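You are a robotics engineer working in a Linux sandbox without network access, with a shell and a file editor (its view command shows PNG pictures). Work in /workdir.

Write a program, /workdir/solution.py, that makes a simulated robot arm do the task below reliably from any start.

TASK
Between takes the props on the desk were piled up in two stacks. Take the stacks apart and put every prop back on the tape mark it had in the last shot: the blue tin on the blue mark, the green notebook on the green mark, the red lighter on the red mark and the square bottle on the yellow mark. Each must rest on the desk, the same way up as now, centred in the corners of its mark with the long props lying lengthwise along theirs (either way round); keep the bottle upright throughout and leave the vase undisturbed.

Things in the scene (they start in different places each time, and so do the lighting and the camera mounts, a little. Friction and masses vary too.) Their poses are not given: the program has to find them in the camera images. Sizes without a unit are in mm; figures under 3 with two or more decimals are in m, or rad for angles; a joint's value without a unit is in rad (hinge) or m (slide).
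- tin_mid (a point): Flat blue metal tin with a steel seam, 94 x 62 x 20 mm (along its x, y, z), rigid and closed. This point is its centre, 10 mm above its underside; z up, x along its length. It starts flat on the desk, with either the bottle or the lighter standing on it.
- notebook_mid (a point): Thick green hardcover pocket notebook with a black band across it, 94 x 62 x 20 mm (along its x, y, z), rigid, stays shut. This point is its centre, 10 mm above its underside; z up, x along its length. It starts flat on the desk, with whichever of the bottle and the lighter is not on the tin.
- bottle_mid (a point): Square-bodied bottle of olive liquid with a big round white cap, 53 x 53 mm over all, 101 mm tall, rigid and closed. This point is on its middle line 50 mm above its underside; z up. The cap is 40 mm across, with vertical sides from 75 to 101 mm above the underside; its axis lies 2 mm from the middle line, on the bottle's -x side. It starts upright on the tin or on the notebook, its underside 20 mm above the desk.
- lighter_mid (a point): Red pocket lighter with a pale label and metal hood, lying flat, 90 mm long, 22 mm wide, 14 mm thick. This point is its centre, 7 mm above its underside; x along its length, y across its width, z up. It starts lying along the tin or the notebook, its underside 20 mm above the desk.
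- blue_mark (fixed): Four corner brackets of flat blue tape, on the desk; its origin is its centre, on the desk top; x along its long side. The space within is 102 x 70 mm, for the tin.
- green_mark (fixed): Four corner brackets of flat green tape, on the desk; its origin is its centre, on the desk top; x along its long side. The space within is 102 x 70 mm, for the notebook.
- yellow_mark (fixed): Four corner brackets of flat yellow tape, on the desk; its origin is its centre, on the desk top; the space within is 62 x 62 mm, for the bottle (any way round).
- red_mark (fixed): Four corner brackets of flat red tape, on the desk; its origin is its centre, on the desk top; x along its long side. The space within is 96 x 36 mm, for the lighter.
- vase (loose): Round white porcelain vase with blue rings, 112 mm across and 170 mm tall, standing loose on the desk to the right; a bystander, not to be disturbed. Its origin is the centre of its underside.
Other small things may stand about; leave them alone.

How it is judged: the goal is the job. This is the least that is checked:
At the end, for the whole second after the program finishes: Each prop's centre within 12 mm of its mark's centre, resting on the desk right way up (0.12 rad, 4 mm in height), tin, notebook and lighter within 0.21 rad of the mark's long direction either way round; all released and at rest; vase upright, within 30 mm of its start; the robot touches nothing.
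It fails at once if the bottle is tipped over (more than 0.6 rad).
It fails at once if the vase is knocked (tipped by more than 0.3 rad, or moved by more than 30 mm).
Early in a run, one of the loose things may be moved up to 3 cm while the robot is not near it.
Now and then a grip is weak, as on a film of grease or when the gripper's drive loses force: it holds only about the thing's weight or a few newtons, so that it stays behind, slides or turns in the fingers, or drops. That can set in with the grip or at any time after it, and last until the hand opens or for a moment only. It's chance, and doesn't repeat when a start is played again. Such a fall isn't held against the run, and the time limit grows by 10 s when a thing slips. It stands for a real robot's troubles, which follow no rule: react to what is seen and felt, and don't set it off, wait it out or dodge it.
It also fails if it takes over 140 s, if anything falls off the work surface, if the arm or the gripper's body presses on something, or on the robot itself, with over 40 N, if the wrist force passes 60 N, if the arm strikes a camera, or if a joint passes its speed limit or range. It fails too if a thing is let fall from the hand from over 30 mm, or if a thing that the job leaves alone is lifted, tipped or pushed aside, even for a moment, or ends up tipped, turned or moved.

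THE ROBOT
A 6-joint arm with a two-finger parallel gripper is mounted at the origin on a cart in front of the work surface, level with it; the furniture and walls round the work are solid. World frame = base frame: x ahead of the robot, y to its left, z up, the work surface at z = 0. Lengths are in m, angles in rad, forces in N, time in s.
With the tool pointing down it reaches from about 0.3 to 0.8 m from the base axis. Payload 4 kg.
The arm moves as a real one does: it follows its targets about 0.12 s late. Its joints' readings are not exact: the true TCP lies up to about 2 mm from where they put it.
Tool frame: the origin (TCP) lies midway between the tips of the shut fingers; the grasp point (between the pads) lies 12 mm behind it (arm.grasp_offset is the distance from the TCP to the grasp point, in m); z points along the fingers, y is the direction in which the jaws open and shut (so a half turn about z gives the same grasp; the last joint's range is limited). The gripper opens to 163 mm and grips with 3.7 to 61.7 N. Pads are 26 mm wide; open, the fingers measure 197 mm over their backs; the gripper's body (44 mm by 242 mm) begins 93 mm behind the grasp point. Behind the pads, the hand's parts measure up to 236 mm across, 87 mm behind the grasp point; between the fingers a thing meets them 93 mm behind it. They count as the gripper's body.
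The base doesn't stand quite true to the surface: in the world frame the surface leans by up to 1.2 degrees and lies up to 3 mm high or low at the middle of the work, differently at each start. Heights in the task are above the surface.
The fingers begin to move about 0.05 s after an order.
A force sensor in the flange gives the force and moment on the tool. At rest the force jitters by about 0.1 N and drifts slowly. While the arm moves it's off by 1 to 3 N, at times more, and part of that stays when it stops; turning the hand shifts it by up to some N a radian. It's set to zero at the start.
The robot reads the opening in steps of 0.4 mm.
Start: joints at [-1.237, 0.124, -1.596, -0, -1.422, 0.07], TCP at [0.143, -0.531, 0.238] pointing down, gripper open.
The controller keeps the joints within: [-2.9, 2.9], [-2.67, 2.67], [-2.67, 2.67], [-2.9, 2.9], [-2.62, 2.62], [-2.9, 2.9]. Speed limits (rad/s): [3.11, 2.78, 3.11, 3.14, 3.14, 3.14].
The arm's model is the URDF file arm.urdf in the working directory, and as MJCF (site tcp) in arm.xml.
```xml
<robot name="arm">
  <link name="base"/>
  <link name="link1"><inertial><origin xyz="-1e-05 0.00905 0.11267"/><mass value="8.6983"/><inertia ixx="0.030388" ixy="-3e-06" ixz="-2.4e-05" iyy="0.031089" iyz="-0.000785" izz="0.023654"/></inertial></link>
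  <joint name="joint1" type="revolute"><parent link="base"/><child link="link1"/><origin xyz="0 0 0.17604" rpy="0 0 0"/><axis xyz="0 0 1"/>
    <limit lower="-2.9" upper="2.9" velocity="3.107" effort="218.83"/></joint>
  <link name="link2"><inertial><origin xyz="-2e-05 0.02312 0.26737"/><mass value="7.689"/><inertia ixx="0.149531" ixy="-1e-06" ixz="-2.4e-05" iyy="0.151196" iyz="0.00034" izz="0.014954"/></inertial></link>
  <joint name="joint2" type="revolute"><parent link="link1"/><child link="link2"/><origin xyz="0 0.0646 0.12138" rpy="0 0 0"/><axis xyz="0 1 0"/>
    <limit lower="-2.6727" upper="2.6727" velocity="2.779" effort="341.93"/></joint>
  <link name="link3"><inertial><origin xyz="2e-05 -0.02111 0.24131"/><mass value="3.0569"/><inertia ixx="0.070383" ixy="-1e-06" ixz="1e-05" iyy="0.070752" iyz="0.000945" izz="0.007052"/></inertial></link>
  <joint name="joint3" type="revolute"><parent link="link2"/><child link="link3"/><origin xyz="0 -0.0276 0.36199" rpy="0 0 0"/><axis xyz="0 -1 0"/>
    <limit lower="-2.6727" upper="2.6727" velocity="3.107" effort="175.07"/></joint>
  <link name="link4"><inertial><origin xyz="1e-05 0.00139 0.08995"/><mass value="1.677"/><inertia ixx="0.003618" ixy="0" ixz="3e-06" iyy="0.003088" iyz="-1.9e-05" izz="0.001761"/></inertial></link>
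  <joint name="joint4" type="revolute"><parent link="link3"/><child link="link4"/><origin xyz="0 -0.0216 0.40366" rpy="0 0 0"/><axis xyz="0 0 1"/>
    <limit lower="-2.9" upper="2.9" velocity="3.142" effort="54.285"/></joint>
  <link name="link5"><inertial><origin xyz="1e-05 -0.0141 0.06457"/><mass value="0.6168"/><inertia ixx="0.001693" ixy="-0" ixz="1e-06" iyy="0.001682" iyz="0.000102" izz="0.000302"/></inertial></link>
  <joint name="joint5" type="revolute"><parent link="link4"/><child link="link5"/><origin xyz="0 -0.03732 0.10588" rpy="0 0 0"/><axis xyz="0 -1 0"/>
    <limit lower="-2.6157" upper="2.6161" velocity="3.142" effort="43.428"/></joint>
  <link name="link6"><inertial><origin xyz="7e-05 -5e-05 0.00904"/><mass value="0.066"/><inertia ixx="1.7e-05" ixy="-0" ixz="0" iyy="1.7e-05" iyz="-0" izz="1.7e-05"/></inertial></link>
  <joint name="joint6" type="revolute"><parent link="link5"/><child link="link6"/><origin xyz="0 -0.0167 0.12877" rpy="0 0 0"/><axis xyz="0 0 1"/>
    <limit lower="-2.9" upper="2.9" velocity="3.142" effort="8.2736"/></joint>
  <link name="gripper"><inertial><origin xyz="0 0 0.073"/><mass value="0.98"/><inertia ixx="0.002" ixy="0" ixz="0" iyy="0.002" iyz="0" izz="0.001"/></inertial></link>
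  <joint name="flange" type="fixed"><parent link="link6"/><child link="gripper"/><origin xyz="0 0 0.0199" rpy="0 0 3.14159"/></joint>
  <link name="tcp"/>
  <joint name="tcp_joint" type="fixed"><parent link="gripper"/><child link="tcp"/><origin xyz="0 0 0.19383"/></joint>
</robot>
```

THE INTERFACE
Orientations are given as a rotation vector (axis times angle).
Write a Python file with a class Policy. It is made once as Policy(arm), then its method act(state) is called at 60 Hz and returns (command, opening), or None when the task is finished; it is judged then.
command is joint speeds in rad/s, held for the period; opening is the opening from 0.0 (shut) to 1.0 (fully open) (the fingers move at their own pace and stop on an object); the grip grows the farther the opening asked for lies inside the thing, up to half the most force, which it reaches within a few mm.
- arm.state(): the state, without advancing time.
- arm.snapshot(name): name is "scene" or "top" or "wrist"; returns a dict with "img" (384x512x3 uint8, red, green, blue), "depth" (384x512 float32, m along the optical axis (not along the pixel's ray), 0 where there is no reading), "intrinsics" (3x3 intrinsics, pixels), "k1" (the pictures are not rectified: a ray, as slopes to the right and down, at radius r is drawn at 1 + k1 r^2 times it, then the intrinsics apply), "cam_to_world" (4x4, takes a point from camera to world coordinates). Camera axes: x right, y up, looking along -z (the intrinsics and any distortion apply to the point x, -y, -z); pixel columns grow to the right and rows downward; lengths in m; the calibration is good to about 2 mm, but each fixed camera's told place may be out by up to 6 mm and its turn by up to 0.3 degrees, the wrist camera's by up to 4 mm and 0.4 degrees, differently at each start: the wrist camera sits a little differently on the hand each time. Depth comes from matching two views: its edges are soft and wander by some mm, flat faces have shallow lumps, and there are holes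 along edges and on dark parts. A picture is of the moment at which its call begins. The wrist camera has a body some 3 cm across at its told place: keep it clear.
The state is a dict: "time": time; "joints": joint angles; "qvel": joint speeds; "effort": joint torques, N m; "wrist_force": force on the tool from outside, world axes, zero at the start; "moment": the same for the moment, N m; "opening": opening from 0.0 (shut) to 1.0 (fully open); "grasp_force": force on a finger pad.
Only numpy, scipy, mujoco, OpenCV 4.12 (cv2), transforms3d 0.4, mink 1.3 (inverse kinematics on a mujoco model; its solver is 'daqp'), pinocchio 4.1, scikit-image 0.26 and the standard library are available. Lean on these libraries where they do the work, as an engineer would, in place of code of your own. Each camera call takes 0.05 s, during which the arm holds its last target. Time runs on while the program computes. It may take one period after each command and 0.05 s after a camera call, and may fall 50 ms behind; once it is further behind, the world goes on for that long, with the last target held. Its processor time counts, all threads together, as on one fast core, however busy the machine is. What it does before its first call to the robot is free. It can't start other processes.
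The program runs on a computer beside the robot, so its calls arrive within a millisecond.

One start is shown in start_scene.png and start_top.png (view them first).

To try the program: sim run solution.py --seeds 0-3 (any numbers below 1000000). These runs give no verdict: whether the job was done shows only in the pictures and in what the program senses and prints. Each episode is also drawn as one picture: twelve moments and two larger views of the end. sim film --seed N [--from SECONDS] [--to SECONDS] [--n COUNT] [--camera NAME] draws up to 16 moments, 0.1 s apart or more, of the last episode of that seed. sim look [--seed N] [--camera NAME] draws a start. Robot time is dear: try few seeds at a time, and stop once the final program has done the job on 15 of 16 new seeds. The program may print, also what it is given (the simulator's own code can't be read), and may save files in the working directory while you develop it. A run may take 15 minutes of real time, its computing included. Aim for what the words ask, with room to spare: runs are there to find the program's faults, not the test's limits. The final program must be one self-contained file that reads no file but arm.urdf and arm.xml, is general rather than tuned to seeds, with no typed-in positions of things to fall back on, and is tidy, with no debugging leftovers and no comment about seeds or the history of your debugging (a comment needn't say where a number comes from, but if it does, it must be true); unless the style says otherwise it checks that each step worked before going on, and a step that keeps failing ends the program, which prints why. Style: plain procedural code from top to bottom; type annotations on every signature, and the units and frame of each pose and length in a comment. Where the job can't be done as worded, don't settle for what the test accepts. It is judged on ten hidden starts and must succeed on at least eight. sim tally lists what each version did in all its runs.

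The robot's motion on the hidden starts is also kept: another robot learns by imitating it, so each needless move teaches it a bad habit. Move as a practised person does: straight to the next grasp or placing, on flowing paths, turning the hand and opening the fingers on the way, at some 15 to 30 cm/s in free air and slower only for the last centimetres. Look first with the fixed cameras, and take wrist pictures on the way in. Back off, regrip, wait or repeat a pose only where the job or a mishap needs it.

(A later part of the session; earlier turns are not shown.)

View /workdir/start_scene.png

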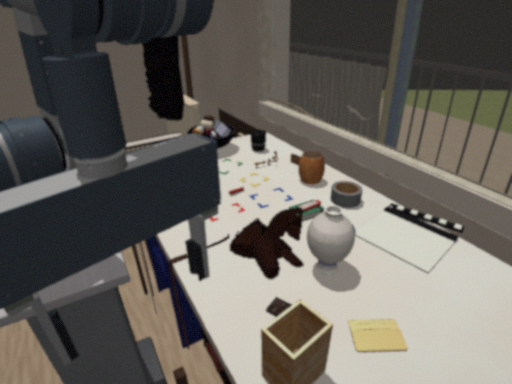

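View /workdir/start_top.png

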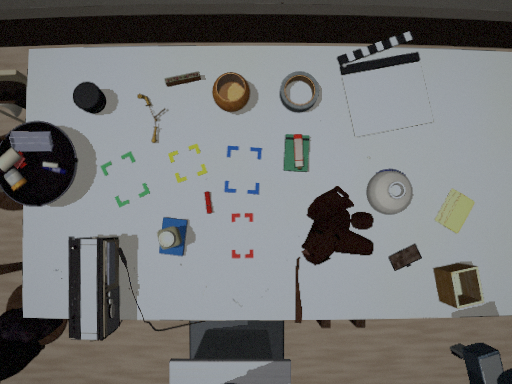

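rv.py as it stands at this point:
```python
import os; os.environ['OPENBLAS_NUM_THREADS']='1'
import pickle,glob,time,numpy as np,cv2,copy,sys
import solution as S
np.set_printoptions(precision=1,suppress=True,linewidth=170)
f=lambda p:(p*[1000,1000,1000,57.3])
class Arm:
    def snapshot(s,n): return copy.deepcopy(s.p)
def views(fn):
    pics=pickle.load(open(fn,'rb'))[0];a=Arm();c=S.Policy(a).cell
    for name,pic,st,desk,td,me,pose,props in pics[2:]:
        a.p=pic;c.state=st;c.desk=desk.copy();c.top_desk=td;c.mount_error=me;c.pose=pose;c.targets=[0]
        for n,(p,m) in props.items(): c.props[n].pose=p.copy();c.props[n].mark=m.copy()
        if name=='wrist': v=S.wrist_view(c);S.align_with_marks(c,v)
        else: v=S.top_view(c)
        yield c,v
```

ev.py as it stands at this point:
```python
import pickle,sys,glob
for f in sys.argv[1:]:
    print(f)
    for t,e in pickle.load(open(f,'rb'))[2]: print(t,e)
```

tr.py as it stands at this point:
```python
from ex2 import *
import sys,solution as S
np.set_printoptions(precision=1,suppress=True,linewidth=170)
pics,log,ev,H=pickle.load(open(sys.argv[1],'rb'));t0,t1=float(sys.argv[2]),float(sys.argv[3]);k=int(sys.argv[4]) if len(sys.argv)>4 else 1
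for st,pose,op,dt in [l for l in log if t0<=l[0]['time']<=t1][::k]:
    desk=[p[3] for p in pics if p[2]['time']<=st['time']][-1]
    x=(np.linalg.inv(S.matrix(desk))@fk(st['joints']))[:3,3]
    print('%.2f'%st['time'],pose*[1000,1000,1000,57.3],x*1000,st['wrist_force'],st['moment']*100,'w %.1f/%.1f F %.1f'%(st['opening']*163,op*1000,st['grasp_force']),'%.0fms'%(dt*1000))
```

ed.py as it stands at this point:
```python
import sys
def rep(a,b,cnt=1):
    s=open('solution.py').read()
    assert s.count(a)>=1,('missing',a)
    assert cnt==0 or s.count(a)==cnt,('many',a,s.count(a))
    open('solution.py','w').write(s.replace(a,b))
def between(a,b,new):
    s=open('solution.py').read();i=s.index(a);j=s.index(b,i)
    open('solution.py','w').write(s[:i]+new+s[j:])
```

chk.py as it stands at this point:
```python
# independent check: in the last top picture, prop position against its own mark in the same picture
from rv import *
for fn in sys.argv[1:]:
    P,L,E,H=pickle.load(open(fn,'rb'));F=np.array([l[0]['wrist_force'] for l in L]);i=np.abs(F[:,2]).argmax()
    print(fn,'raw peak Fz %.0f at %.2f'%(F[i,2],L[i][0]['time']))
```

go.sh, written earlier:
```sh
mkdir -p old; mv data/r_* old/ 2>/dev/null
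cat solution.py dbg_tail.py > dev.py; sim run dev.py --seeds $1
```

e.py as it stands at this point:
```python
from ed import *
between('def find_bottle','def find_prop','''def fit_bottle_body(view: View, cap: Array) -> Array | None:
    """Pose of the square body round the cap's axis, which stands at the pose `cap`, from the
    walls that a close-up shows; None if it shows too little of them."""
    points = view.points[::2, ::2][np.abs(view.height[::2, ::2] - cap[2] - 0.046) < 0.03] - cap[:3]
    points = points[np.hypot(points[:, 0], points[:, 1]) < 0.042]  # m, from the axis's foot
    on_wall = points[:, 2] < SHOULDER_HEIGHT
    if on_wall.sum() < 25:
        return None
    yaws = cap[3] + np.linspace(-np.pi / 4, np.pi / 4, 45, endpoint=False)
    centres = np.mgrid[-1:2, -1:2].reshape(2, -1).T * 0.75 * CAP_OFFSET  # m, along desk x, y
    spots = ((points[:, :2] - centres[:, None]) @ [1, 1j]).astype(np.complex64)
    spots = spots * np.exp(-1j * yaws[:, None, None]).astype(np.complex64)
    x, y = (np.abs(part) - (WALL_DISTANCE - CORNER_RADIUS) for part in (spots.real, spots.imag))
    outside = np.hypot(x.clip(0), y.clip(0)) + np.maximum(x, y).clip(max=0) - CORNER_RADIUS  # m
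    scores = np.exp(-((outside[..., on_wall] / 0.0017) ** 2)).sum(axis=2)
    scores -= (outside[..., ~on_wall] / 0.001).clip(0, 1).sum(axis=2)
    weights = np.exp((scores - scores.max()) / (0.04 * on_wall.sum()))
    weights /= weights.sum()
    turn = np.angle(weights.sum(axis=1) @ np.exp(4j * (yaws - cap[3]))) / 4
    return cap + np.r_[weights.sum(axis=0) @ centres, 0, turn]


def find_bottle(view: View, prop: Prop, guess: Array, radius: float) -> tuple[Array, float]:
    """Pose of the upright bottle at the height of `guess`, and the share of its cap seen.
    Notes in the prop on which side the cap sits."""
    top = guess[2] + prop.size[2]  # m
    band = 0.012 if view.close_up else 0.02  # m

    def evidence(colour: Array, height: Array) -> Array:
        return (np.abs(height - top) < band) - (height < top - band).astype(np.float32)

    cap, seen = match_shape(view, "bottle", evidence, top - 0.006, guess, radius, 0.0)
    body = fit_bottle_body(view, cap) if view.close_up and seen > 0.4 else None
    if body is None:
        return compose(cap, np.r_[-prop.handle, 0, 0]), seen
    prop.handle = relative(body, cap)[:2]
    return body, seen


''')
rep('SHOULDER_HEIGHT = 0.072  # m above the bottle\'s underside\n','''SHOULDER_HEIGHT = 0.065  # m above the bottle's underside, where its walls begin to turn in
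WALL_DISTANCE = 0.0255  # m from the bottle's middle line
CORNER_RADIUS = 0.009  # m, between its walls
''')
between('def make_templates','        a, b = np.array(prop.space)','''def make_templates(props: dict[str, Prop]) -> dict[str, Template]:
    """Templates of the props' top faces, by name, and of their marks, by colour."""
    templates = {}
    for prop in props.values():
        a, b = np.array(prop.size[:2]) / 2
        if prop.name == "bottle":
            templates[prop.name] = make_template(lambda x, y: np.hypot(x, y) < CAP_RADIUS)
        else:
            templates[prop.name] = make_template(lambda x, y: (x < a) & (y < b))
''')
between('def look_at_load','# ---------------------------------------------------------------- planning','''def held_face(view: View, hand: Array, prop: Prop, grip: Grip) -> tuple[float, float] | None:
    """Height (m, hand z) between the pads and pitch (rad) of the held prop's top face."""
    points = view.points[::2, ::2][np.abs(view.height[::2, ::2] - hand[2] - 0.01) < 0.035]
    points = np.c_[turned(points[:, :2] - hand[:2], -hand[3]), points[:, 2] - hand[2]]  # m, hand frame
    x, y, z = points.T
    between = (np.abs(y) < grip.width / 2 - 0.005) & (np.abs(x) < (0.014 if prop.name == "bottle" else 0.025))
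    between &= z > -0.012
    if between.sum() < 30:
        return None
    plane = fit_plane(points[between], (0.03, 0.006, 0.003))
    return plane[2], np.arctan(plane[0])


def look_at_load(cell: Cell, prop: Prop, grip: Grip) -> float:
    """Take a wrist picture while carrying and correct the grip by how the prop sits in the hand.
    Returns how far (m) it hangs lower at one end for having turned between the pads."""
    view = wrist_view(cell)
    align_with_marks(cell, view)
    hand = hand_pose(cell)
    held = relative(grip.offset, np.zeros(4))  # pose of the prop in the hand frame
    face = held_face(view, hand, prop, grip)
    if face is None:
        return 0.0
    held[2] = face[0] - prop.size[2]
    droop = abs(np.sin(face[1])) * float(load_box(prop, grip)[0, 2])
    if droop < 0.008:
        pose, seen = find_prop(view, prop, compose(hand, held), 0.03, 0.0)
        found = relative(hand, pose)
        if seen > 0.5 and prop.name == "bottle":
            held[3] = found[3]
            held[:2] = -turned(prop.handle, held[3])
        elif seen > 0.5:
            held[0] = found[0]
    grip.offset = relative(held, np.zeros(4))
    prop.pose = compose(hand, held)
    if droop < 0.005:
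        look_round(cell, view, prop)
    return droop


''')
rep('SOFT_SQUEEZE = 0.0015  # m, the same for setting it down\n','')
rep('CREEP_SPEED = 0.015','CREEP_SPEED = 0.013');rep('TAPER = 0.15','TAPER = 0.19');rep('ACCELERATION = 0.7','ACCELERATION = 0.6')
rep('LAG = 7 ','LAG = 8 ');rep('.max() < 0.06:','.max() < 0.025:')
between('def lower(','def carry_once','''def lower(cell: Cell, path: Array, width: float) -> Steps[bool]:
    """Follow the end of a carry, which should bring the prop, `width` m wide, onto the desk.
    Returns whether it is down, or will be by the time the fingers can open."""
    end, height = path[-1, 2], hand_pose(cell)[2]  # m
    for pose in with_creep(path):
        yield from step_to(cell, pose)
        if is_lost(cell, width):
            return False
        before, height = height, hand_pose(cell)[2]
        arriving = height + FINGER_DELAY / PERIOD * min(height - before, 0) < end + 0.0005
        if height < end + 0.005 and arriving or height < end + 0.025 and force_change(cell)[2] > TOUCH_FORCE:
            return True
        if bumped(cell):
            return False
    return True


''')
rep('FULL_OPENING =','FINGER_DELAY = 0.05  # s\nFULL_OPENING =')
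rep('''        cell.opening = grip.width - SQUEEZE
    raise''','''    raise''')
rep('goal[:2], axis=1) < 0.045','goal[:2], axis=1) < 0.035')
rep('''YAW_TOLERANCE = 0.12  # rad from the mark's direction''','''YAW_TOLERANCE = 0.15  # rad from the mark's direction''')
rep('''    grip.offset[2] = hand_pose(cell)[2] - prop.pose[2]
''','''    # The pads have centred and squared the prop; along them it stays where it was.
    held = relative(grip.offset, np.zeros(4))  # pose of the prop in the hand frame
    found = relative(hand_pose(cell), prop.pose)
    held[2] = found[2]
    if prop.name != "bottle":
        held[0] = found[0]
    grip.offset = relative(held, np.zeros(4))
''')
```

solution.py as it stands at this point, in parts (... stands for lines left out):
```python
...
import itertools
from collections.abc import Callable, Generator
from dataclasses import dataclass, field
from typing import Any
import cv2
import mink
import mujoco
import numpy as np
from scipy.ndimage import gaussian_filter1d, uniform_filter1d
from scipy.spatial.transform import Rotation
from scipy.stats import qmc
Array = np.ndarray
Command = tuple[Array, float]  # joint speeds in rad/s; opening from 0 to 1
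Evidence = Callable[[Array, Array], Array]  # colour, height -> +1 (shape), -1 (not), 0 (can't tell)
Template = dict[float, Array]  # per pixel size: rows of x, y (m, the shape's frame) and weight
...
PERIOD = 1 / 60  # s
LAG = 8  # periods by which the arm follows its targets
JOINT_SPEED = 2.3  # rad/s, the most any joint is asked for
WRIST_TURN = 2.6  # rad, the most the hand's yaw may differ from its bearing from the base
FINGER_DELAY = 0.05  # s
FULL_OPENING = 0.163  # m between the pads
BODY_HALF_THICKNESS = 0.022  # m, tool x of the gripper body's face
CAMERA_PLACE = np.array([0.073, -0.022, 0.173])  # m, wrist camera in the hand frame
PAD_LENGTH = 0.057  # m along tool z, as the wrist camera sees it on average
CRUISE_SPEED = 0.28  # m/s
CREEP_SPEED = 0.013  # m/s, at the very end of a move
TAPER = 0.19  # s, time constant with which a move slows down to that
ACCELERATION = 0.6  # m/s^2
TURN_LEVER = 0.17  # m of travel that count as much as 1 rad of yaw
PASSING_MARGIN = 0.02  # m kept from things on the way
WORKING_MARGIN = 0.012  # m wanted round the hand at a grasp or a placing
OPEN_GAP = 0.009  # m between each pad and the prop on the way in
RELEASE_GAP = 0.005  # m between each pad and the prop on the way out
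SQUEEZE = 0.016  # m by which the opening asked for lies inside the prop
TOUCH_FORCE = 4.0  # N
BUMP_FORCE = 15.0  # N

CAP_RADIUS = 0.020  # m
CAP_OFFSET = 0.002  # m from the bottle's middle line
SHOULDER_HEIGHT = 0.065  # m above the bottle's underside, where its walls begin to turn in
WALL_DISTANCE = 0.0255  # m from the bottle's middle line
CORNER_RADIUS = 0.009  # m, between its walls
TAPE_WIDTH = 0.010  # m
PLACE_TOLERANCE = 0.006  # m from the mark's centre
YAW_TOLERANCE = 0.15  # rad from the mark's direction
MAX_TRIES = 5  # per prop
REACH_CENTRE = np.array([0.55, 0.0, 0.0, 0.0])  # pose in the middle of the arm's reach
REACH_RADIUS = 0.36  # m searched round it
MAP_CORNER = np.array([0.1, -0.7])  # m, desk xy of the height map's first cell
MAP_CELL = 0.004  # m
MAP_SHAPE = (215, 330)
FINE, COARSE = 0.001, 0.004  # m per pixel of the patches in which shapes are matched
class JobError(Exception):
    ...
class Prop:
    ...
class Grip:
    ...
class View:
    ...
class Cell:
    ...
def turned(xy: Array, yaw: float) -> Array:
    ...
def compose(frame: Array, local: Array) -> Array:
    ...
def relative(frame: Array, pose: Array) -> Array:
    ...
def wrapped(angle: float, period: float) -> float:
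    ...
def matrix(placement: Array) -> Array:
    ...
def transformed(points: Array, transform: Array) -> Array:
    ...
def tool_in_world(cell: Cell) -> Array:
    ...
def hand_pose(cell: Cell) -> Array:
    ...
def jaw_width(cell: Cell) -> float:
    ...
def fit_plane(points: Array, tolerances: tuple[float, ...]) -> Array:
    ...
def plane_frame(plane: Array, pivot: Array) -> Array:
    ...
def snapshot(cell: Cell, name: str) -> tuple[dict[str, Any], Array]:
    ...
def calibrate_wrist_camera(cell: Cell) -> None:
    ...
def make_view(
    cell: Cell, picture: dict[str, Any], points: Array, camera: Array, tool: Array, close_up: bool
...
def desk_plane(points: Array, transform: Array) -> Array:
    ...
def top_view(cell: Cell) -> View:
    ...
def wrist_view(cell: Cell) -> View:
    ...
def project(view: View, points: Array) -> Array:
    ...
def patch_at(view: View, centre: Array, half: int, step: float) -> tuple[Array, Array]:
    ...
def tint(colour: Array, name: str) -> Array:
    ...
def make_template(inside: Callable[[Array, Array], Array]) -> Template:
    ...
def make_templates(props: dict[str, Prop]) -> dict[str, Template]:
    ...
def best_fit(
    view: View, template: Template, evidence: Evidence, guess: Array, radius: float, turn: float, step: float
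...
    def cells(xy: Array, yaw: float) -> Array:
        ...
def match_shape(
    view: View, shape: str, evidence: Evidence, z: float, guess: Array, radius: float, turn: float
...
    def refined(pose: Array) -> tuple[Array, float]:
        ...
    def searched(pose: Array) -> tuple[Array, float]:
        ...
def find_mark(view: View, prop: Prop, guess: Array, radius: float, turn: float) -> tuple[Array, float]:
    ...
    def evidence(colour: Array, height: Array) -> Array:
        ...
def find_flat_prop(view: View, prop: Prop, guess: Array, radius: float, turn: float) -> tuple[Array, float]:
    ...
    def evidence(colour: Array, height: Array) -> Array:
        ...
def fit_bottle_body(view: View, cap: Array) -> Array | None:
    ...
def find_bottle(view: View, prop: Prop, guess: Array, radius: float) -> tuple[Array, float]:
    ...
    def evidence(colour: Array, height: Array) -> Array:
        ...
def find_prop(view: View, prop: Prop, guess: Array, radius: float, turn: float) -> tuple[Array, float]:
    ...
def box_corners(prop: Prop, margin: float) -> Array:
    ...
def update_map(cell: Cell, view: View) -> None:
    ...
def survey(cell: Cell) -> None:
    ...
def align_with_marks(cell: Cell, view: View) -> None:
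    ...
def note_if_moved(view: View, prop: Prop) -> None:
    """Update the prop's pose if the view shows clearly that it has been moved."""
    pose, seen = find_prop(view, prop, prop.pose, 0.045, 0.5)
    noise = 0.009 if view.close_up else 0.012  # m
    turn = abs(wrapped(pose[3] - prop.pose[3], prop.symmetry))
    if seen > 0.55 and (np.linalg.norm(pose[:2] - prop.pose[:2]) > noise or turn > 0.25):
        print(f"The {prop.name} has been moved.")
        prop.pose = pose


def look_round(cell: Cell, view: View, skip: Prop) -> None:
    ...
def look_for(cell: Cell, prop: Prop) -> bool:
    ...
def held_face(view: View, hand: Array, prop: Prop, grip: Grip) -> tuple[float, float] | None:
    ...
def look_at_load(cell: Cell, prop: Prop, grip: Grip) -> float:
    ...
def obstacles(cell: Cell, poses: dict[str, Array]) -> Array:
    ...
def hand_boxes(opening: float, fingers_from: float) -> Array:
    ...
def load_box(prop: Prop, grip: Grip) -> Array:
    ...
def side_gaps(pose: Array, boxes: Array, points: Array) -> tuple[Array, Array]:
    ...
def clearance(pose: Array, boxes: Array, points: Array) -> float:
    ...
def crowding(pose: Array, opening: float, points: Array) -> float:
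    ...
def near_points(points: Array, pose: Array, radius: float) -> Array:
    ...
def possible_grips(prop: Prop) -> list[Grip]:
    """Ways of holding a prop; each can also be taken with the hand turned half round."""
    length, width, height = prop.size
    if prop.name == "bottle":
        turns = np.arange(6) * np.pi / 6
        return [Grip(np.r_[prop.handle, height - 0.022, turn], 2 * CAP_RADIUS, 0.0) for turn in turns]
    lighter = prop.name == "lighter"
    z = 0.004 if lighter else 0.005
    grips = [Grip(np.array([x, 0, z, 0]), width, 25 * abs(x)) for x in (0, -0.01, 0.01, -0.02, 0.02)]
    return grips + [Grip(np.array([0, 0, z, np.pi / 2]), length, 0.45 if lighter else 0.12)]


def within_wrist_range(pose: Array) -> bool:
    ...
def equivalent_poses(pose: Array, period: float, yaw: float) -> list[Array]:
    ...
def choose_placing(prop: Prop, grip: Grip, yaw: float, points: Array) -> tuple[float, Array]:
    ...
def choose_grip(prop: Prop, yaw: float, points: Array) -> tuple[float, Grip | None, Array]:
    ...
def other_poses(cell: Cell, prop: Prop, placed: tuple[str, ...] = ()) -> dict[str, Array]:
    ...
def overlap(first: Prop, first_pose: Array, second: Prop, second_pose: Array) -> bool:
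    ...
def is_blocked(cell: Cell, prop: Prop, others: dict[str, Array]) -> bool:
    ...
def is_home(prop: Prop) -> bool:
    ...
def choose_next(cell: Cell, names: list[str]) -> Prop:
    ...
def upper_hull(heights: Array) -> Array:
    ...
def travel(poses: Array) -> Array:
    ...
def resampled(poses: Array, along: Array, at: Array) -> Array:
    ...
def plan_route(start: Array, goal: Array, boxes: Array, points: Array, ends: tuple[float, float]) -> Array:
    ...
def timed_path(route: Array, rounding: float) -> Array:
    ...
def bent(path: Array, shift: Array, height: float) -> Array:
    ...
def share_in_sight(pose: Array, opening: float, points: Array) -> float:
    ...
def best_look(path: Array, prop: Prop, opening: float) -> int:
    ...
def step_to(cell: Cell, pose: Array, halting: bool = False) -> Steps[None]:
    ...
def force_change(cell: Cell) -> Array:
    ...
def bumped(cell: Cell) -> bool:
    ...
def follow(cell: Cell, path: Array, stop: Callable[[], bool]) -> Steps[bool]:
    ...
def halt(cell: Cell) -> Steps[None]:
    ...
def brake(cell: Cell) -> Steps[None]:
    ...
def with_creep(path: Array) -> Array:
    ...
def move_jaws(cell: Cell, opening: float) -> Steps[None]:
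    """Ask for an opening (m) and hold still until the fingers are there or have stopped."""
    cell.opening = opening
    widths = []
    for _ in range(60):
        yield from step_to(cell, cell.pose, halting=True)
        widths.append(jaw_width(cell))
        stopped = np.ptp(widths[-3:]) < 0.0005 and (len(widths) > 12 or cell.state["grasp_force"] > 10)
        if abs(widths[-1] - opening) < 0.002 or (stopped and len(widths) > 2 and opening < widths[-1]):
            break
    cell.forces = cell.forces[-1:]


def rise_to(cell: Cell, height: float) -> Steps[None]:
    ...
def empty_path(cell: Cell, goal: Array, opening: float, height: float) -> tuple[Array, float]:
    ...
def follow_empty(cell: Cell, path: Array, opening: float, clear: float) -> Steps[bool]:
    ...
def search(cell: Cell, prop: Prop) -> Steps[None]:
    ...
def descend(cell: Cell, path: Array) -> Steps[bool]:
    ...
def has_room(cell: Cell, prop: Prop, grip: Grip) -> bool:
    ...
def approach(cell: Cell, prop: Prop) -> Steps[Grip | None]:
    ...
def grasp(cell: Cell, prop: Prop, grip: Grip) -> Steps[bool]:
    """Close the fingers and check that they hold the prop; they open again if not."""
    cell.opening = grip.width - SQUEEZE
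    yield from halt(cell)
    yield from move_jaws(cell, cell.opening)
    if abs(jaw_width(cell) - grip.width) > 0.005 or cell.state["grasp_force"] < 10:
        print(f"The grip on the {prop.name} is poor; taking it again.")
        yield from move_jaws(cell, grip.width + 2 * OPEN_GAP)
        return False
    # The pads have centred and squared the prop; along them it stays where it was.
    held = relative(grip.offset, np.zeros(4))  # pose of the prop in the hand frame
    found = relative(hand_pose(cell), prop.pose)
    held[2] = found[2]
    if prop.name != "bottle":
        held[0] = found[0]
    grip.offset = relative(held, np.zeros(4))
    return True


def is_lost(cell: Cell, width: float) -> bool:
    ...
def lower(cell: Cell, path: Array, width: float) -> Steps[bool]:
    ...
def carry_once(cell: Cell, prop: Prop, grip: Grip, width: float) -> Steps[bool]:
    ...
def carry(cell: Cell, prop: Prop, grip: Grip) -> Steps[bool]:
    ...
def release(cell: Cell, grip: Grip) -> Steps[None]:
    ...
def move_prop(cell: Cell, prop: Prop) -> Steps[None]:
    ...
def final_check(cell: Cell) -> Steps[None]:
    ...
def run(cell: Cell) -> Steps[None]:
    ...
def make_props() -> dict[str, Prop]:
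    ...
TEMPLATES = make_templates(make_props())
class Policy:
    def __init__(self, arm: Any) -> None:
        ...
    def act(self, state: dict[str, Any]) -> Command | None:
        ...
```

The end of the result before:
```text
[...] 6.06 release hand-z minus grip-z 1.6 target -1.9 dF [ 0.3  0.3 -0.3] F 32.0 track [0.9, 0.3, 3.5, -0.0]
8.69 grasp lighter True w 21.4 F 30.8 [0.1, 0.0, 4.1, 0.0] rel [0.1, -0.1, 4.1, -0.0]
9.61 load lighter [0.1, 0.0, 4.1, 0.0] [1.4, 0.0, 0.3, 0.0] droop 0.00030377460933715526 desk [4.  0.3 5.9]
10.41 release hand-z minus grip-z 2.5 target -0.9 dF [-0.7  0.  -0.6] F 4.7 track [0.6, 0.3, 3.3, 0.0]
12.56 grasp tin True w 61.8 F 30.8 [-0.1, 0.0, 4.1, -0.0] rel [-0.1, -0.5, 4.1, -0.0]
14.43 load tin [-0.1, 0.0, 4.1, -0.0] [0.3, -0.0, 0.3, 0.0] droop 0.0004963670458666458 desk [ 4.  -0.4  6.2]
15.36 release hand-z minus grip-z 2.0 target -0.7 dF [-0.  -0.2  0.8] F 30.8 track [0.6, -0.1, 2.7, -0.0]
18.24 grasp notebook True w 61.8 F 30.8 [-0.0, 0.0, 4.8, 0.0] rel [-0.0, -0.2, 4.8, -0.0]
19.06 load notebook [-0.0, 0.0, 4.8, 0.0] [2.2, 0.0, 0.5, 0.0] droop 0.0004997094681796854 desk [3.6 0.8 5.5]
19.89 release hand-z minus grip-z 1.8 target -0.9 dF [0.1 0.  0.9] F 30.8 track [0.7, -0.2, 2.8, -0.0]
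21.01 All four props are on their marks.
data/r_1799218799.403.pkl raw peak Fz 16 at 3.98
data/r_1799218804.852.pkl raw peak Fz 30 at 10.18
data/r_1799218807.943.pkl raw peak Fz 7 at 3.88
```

```bash
cd /workdir; cat > fin.py <<'E'
from rv import *
rows=[]
for fn in sys.argv[1:]:
    for c,v in views(fn): pass
    row=[]
    for p in c.props.values():
        m,s=S.find_mark(v,p,p.mark,.012,.06)
        if s==0: m=p.mark
        ims=[]
        for z in (0,p.size[2]):
            col,H=S.patch_at(v,m+[0,0,z,0],110,.0007);a=np.clip(col[...,::-1]*190,0,255).astype('uint8')
            sz=np.array(p.space if z==0 else p.size[:2])/.0007
            if z and p.name=='bottle': cv2.circle(a,(110,110),29,(255,0,255))
            else: cv2.polylines(a,[cv2.boxPoints(((110,110),tuple(sz),np.degrees(m[3]))).round().astype(int)],1,(255,0,255),1)
            row.append(a)
    rows.append(np.hstack(row))
cv2.imwrite('m.png',np.vstack(rows))
E
python fin.py data/r_*; f=data/r_1799218804.852.pkl;python ev.py $f | grep -a bottle;python ev.py data/r_1799218799.403.pkl | grep -a bottle; python tr.py $f 9.3 10.3 3
```

View /workdir/m.png

```text
0.0    find bottle [459.9, -24.3, 20.0, -11.5] d [3.0, -1.2, 0.0, 0.0] seen 0.82 tomark 
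2.68    find bottle [460.3, -24.6, 20.0, 3.8] d [0.4, -0.3, 0.0, 15.2] seen 0.72 tomark 
3.77 grasp bottle True w 39.7 F 32.4 [-0.7, -1.5, 79.0, -75.2] rel [-0.5, -1.6, 79.0, -75.3]
4.67    find bottle [474.7, 85.5, 49.6, -13.1] d [-1.9, 0.3, 0.0, -0.2] seen 0.79 tomark 
4.67 load bottle [-0.7, -1.5, 79.0, -75.2] [-0.6, 1.1, 1.6, 0.2] droop 0.0002785778715528831 desk [1.5 1.9 2.2]
5.67    find bottle [490.0, 154.3, 0.0, -24.2] d [2.4, 3.0, 0.0, -1.2] seen 0.88 tomark [3.2, 3.4, 0.0, -1.5]
6.75    find bottle [489.6, 153.1, 0.0, -21.0] d [-0.4, -1.2, 0.0, 3.2] seen 0.68 tomark [2.8, 2.3, 0.0, 1.7]
20.22    find bottle [485.2, 154.7, 0.0, -24.2] d [-4.8, 0.4, 0.0, 0.0] seen 0.69 tomark [-1.7, 3.9, 0.0, -1.5]
0.0    find bottle [635.0, -31.3, 20.0, -7.2] d [0.0, -0.0, 0.0, 0.0] seen 0.86 tomark 
2.96    find bottle [636.2, -31.3, 20.0, -6.9] d [1.2, 0.0, 0.0, 0.3] seen 0.81 tomark 
4.01 grasp bottle True w 40.0 F 31.9 [-1.1, -1.6, 78.7, -60.3] rel [-1.1, -0.6, 78.7, -60.2]
5.26    find bottle [636.0, 187.3, 47.3, -2.3] d [-1.0, -1.4, 0.0, 2.0] seen 0.83 tomark 
5.26 load bottle [-1.1, -1.6, 78.7, -60.3] [-0.3, 0.1, 0.8, -2.0] droop 0.0004582265804716313 desk [ 1.6  2.2 -2.8]
6.22    find bottle [637.6, 255.1, 0.0, -3.6] d [0.2, -2.8, 0.0, -0.2] seen 0.90 tomark [1.1, -3.1, 0.0, -0.3]
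7.44    find bottle [636.2, 255.6, 0.0, -4.3] d [-1.5, 0.5, 0.0, -0.7] seen 0.88 tomark [-0.2, -2.6, 0.0, -1.1]
9.30 [ 675.6 -116.2   46.6  -23.8] [673.3 -79.7  54.5] [-1.9 -2.2  0.4] [-10.   11.7   7.9] w 21.4/6.0 F 30.8 1ms
9.35 [ 677.3 -130.    45.7  -23.6] [675.  -93.6  53.6] [ 0.  -0.5  0.6] [-11.5   8.5   5.7] w 21.4/6.0 F 30.8 0ms
9.45 [ 678.9 -143.4   44.5  -23.3] [ 678.5 -121.3   51.8] [-1.9 -3.  -0.4] [-26.4   7.8   7.1] w 21.4/6.0 F 30.8 1ms
9.50 [ 680.4 -155.    41.4  -22.8] [ 679.8 -131.3   50.8] [-1.5 -3.5 -0.5] [-19.7   7.9   6.7] w 21.4/6.0 F 30.8 3ms
9.55 [ 681.4 -163.4   35.4  -22.3] [ 680.8 -140.1   49.8] [-1.8 -1.6 -0.6] [-10.4  14.4   9. ] w 21.4/6.0 F 30.8 1ms
9.60 [ 682.  -168.    28.6  -21.8] [ 682.5 -149.3   48.3] [-1.5 -3.3  2.1] [-14.8  10.9   8.6] w 21.4/6.0 F 30.8 0ms
9.65 [ 682.3 -170.    22.4  -21.5] [ 684.1 -158.1   45.2] [-0.5 -3.   2. ] [-15.6   8.5   6.6] w 21.4/6.0 F 30.8 2ms
9.70 [ 682.4 -170.8   17.5  -21.4] [ 685.5 -165.1   39.9] [-0.8 -2.6  1.8] [-20.5   9.7   7.4] w 21.8/6.0 F 7.3 3ms
9.75 [ 682.4 -171.    13.6  -21.4] [ 686.5 -169.6   33. ] [-0.3 -4.2  0.8] [-22.6   5.    7.6] w 21.8/6.0 F 1.5 0ms
9.80 [ 682.4 -171.    10.7  -21.4] [ 686.2 -171.3   25.5] [-1.3 -3.9 -0.2] [-18.    9.6   7.6] w 21.8/6.0 F 1.1 1ms
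9.85 [ 682.4 -171.     8.4  -21.4] [ 685.8 -171.6   19.3] [-1.6 -2.8  0.7] [-12.7  11.3   9.4] w 21.4/6.0 F 30.8 1ms
9.90 [ 682.4 -171.     6.7  -21.4] [ 685.9 -171.7   15. ] [-1.9 -1.6 -0.1] [-14.4  11.1   9.4] w 21.4/6.0 F 30.8 1ms
9.95 [ 682.4 -171.     5.3  -21.4] [ 686.4 -171.9   12.4] [-1.5 -2.5 -0.6] [-16.5   6.7   6.6] w 21.4/6.0 F 30.8 1ms
10.00 [ 682.4 -171.     4.3  -21.4] [ 686.8 -172.    10.7] [-1.5 -2.5  0.1] [-17.    6.5   6.8] w 21.4/6.0 F 30.8 2ms
10.05 [ 682.4 -171.     3.5  -21.4] [ 686.9 -172.1    9.4] [-1.3 -2.5  0.5] [-15.9   6.5   6.6] w 21.4/6.0 F 30.9 3ms
10.10 [ 682.4 -171.     3.   -21.4] [ 686.7 -172.     8. ] [-1.3 -2.2  0.3] [-16.8   7.    7. ] w 21.4/6.0 F 30.8 3ms
10.15 [ 682.7 -171.4    3.9  -21.4] [ 686.3 -172.     6.8] [-3.5  0.2 18.6] [43.3 61.7  6.2] w 21.4/32.0 F 30.8 8ms
10.20 [ 683.4 -172.1    6.6  -21.5] [ 686.3 -172.     6.7] [-3.8  0.6 29.7] [62.6 68.6  4.8] w 21.4/32.0 F 30.9 1ms
10.25 [ 683.4 -172.1    6.6  -21.5] [ 685.9 -172.     6. ] [-1.  -2.8 -0.8] [-16.7   6.2   6.3] w 25.6/32.0 F 0.0 0ms
10.30 [ 683.4 -172.1    6.6  -21.5] [ 685.9 -172.     5.9] [-1.3 -2.6 -1.6] [-18.2   8.6   5.5] w 29.9/32.0 F 0.0 1ms
```

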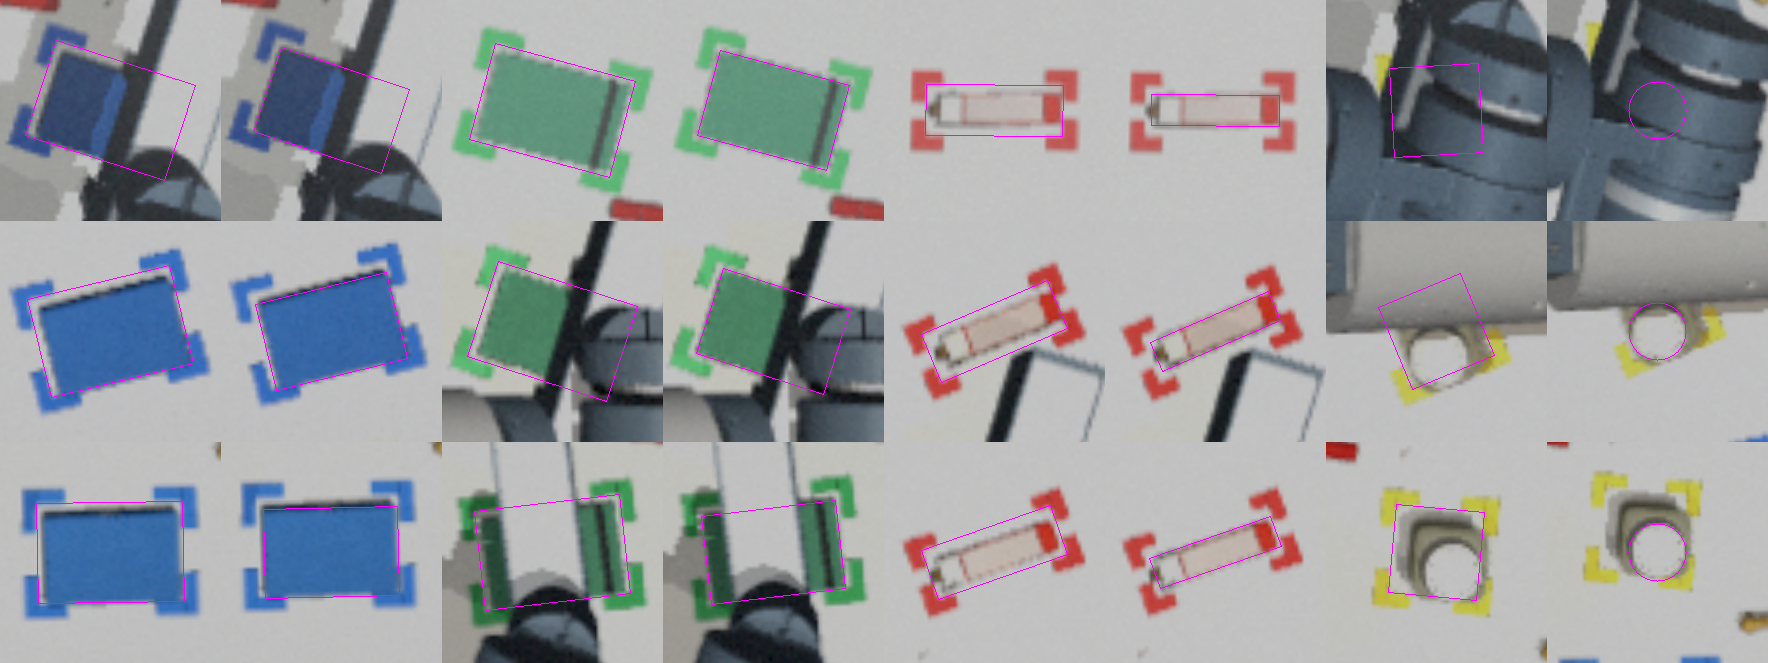

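```bash
cd /workdir; cat > e.py <<'E'
from ed import *
between('    if droop < 0.008:','    grip.offset = relative(held','''    if droop < 0.008 and prop.name == "bottle":
        body = fit_bottle_body(view, compose(hand, np.r_[0, 0, held[2:]]))
        held = held if body is None else relative(hand, body)
    elif droop < 0.008:
        pose, seen = find_flat_prop(view, prop, compose(hand, held), 0.03, 0.0)
        if seen > 0.5:
            held[0] = relative(hand, pose)[0]
''')
rep('height - 0.022, turn','height - 0.021, turn')
rep('''    turn = abs(wrapped(pose[3] - prop.pose[3], prop.symmetry))
''','''    turn = 0.0 if prop.name == "bottle" else abs(wrapped(pose[3] - prop.pose[3], prop.symmetry))
''')
rep('turn > 0.25','turn > 0.19')
between('    end, height = path[-1, 2]','        if is_lost(cell, width):\n            return False\n        before','''    end, height = path[-1, 2], hand_pose(cell)[2]  # m
    weakened = False
    for pose in with_creep(path):
        # After a dip in the grip's force the prop may hang lower than it was seen to.
        weakened = weakened or cell.state["grasp_force"] < FIRM_GRIP
        if weakened and pose[2] < end + 0.02:
            pose[2] = max(pose[2], cell.pose[2] - 2 * CREEP_SPEED * PERIOD)
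        yield from step_to(cell, pose)
''')
rep('TOUCH_FORCE =','FIRM_GRIP = 10.0  # N on a pad\nTOUCH_FORCE =')
rep('"grasp_force"] > 10','"grasp_force"] > FIRM_GRIP');rep('"grasp_force"] < 10','"grasp_force"] < FIRM_GRIP')
E
python e.py; sh go.sh 10-17 | grep -v drawn; python chk.py data/r_*; python ev.py data/r_* | grep -E "data|load|False"
```

```text
seed 10: ran (21.95 s, 0.18 s of it while the program computed)
  peaks (forces smoothed over 0.04 s; joint_speed as a share of its limit): {'wrist_N': 3.21, 'joint_speed': 0.44}
  printed:
    [20.6] All four props are on their marks.
    data/r_1799218959.149.pkl
    final tin [-0.5, -0.0, 0.0, 0.3] notebook [-0.7, 1.2, 0.0, -0.0] lighter [0.4, 0.1, 0.0, -0.7] bottle [-1.9, -0.4, 0.0, 0.9]
seed 11: ran (22.82 s, 0.2 s of it while the program computed)
  peaks (forces smoothed over 0.04 s; joint_speed as a share of its limit): {'wrist_N': 3.0, 'joint_speed': 0.38}
  printed:
    [21.47] All four props are on their marks.
    data/r_1799218961.159.pkl
    final tin [2.5, -0.8, 0.0, -0.0] notebook [1.6, 2.7, 0.0, 0.4] lighter [0.8, 2.1, 0.0, 0.1] bottle [2.1, -1.6, 0.0, 0.3]
seed 12: ran (21.58 s, 0.43 s of it while the program computed)
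  peaks (forces smoothed over 0.04 s; joint_speed as a share of its limit): {'wrist_N': 2.8, 'joint_speed': 0.39}
  printed:
    [20.12] All four props are on their marks.
    data/r_1799218947.321.pkl
    final tin [-0.4, 1.1, 0.0, -0.2] notebook [0.4, 0.2, 0.0, -0.1] lighter [0.0, 1.1, 0.0, 0.6] bottle [2.4, -1.0, 0.0, 0.4]
seed 13: ran (21.97 s, 0.15 s of it while the program computed)
  peaks (forces smoothed over 0.04 s; joint_speed as a share of its limit): {'wrist_N': 2.32, 'joint_speed': 0.39}
  printed:
    [20.62] All four props are on their marks.
    data/r_1799218952.425.pkl
    final tin [0.5, -0.6, 0.0, 0.2] notebook [-0.2, 1.6, 0.0, 0.0] lighter [1.5, -0.5, 0.0, 0.3] bottle [0.1, 1.7, 0.0, 0.4]
seed 14: ran (23.57 s, 0.3 s of it while the program computed)
  peaks (forces smoothed over 0.04 s; joint_speed as a share of its limit): {'wrist_N': 7.86, 'joint_speed': 0.33}
  printed:
    [22.16] All four props are on their marks.
    data/r_1799219005.114.pkl
    final tin [1.2, -0.0, 0.0, -0.6] notebook [1.3, 0.3, 0.0, 0.8] lighter [1.6, -0.1, 0.0, -0.2] bottle [-0.9, 0.8, 0.0, -2.5]
seed 15: ran (22.78 s, 0.23 s of it while the program computed)
  peaks (forces smoothed over 0.04 s; joint_speed as a share of its limit): {'wrist_N': 2.38, 'joint_speed': 0.37}
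  printed:
    [21.43] All four props are on their marks.
    data/r_1799219022.323.pkl
    final tin [-1.2, 3.4, 0.0, 0.0] notebook [2.7, -3.6, 0.0, -0.1] lighter [1.4, -2.2, 0.0, -0.3] bottle [0.8, 0.1, 0.0, -0.9]
seed 16: ran (21.1 s, 0.23 s of it while the program computed)
  peaks (forces smoothed over 0.04 s; joint_speed as a share of its limit): {'wrist_N': 3.62, 'joint_speed': 0.44}
  printed:
    [19.75] All four props are on their marks.
    data/r_1799219016.800.pkl
    final tin [-0.3, -1.2, 0.0, -0.2] notebook [0.5, -0.9, 0.0, -0.1] lighter [-0.0, -0.0, 0.0, -1.1] bottle [0.4, -0.5, 0.0, -0.3]
seed 17: ran (21.97 s, 0.42 s of it while the program computed)
  peaks (forces smoothed over 0.04 s; joint_speed as a share of its limit): {'wrist_N': 2.36, 'joint_speed': 0.3}
  printed:
    [20.62] All four props are on their marks.
    data/r_1799219013.957.pkl
    final tin [0.6, -0.3, 0.0, -0.1] notebook [-0.1, 0.4, 0.0, -0.1] lighter [1.1, -0.9, 0.0, -0.1] bottle [1.0, 0.1, 0.0, -0.8]
8 run
data/r_1799218947.321.pkl raw peak Fz -4 at 13.31
data/r_1799218952.425.pkl raw peak Fz 4 at 16.12
data/r_1799218959.149.pkl raw peak Fz 14 at 3.87
data/r_1799218961.159.pkl raw peak Fz 10 at 10.67
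data/r_1799219005.114.pkl raw peak Fz 16 at 4.94
data/r_1799219013.957.pkl raw peak Fz 4 at 13.08
data/r_1799219016.800.pkl raw peak Fz 14 at 4.15
data/r_1799219022.323.pkl raw peak Fz 9 at 10.23
data/r_1799218947.321.pkl
5.26 load bottle [-1.2, -1.4, 79.6, -83.0] [1.0, -0.1, 1.9, 1.2] droop 0.000406958409242452 desk [-0.4 -3.2  1.4]
9.62 load lighter [-0.2, 0.0, 3.8, -0.0] [0.8, -0.0, -0.2, 0.0] droop 0.0004825982761305342 desk [-0.3 -2.7  1. ]
13.93 load tin [-0.1, 0.0, 5.0, 0.0] [2.7, 0.0, 0.2, 0.0] droop 0.00037922428919287597 desk [ 0.2 -2.5  0.8]
18.21 load notebook [-0.0, 0.0, 4.4, 0.0] [2.1, 0.0, 0.1, 0.0] droop 0.0006149967147390284 desk [-0.7 -3.4  1.4]
data/r_1799218952.425.pkl
5.58 load lighter [-0.0, -0.0, 3.4, 0.0] [0.0, 0.0, 0.1, 0.0] droop 0.000588767893744936 desk [-4.  -1.8 -0.1]
9.95 load tin [-0.1, 0.0, 4.3, -0.0] [1.8, -0.0, 0.1, 0.0] droop 0.0005902637613399201 desk [-3.1 -1.3 -0.2]
14.43 load bottle [-0.2, 0.1, 79.7, 10.2] [0.1, 0.2, 1.4, -0.6] droop 0.0005860716584659291 desk [-4.2 -0.8  0.1]
18.6 load notebook [-0.0, -0.0, 4.6, 0.0] [0.9, 0.0, 0.0, 0.0] droop 0.000480450728264706 desk [-4.5 -0.1  0.4]
data/r_1799218959.149.pkl
4.73 load bottle [-1.6, 0.7, 79.5, -132.2] [1.4, 1.4, 1.4, -1.8] droop 5.607534669592402e-06 desk [-1.  -2.3 -1.5]
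9.7 load lighter [0.0, -0.0, 3.5, -0.0] [-1.0, 0.0, -0.3, 0.0] droop 0.00038563552394734173 desk [-0.7 -0.9 -2. ]
14.62 load notebook [-0.2, 0.0, 3.9, 0.0] [1.9, 0.0, 0.0, 0.0] droop 0.0004184402168394761 desk [ 0.  -0.6 -2.2]
18.63 load tin [-0.0, -0.4, 4.1, 90.0] [0.0, 1.5, -0.1, 0.0] droop 0.00023891176988001157 desk [-0.5 -1.2 -2.8]
data/r_1799218961.159.pkl
5.07 load lighter [0.1, 0.0, 3.9, 0.0] [-0.6, 0.0, -1.0, 0.0] droop 0.00047056538961348567 desk [10.   3.5  2.3]
9.8 load tin [0.1, -0.0, 5.1, -0.0] [0.4, -0.0, 0.0, 0.0] droop 0.00031737741321658175 desk [10.   0.8  2.2]
14.9 load bottle [0.1, -0.3, 79.8, 33.5] [-1.6, 0.8, 1.0, -1.0] droop 0.0004812421331318777 desk [10.   0.8  2.1]
19.55 load notebook [-0.1, 0.0, 5.0, -0.0] [-1.7, 0.0, 0.1, 0.0] droop 0.0002993101403060304 desk [10.5  3.5  2.5]
data/r_1799219005.114.pkl
6.79 load bottle [-1.7, -0.1, 79.6, -112.4] [0.7, -1.0, 1.4, -8.2] droop 0.0006660769943867483 desk [ 2.4 -5.7 -0.1]
11.54 load lighter [-0.1, 0.0, 3.6, -0.0] [0.0, 0.0, -0.5, 0.0] droop 0.00048031484014699735 desk [ 2.6 -4.9 -0.3]
16.16 load tin [-0.3, -0.0, 4.3, 0.0] [-0.4, -0.0, -0.2, 0.0] droop 0.00033664078627090497 desk [ 4.1 -5.5 -0.1]
20.14 load notebook [0.0, -0.1, 4.2, -90.0] [0.0, -0.2, -0.1, 0.0] droop 8.239346679463704e-05 desk [ 3.2 -6.2  0.1]
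data/r_1799219013.957.pkl
5.93 load bottle [-0.8, -1.6, 80.0, -75.3] [0.1, -0.1, 2.0, 0.2] droop 0.00045446818016048405 desk [ 5.5 -2.1  2.7]
10.93 load lighter [-0.1, 0.0, 3.7, -0.0] [1.1, -0.0, -0.1, 0.0] droop 0.0004288149818964895 desk [ 5.9 -2.2  2.1]
14.95 load notebook [-0.1, -0.0, 4.6, 0.0] [0.5, 0.0, 0.4, 0.0] droop 0.0004199325581530578 desk [ 5.2 -2.1  2.2]
18.7 load tin [-0.1, -0.0, 4.6, 0.0] [1.1, 0.0, 0.3, 0.0] droop 0.0005844569255253055 desk [ 5.5 -2.7  2.5]
data/r_1799219016.800.pkl
5.3 load bottle [-0.8, -2.0, 79.8, -44.2] [-0.7, 1.7, 0.8, -3.1] droop 0.0003022142924274669 desk [3.9 4.8 1. ]
9.47 load lighter [-0.1, 0.0, 3.2, -0.0] [0.0, 0.0, -0.5, 0.0] droop 0.0006394031680301603 desk [2.9 4.6 1.8]
13.83 load notebook [-0.1, 0.0, 4.4, 0.0] [1.4, 0.0, 0.1, 0.0] droop 0.0003976521112801191 desk [3.5 4.8 0.5]
17.85 load tin [-0.1, 0.0, 4.6, 0.0] [1.0, 0.0, -0.4, 0.0] droop 0.0002535689361208325 desk [2.1 5.3 0.8]
data/r_1799219022.323.pkl
6.87 load lighter [-0.2, 0.0, 2.9, 0.0] [1.9, 0.0, -0.3, 0.0] droop 0.0004791465785372809 desk [ 2.2 -5.8 -4.2]
11.18 load bottle [-0.3, 0.9, 79.7, 67.6] [-0.6, 0.1, 1.8, -3.5] droop 0.00039456829545996566 desk [ 3.9 -2.2 -4.5]
15.3 load tin [-0.1, 0.0, 4.9, 0.0] [-1.4, 0.0, 0.3, 0.0] droop 0.00044900462208149013 desk [ 0.5  1.6 -4.9]
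19.48 load notebook [-0.2, 0.0, 4.1, -0.0] [1.3, -0.0, -0.0, 0.0] droop 0.00036601260935839933 desk [ 3.7 -5.7 -4.7]
```

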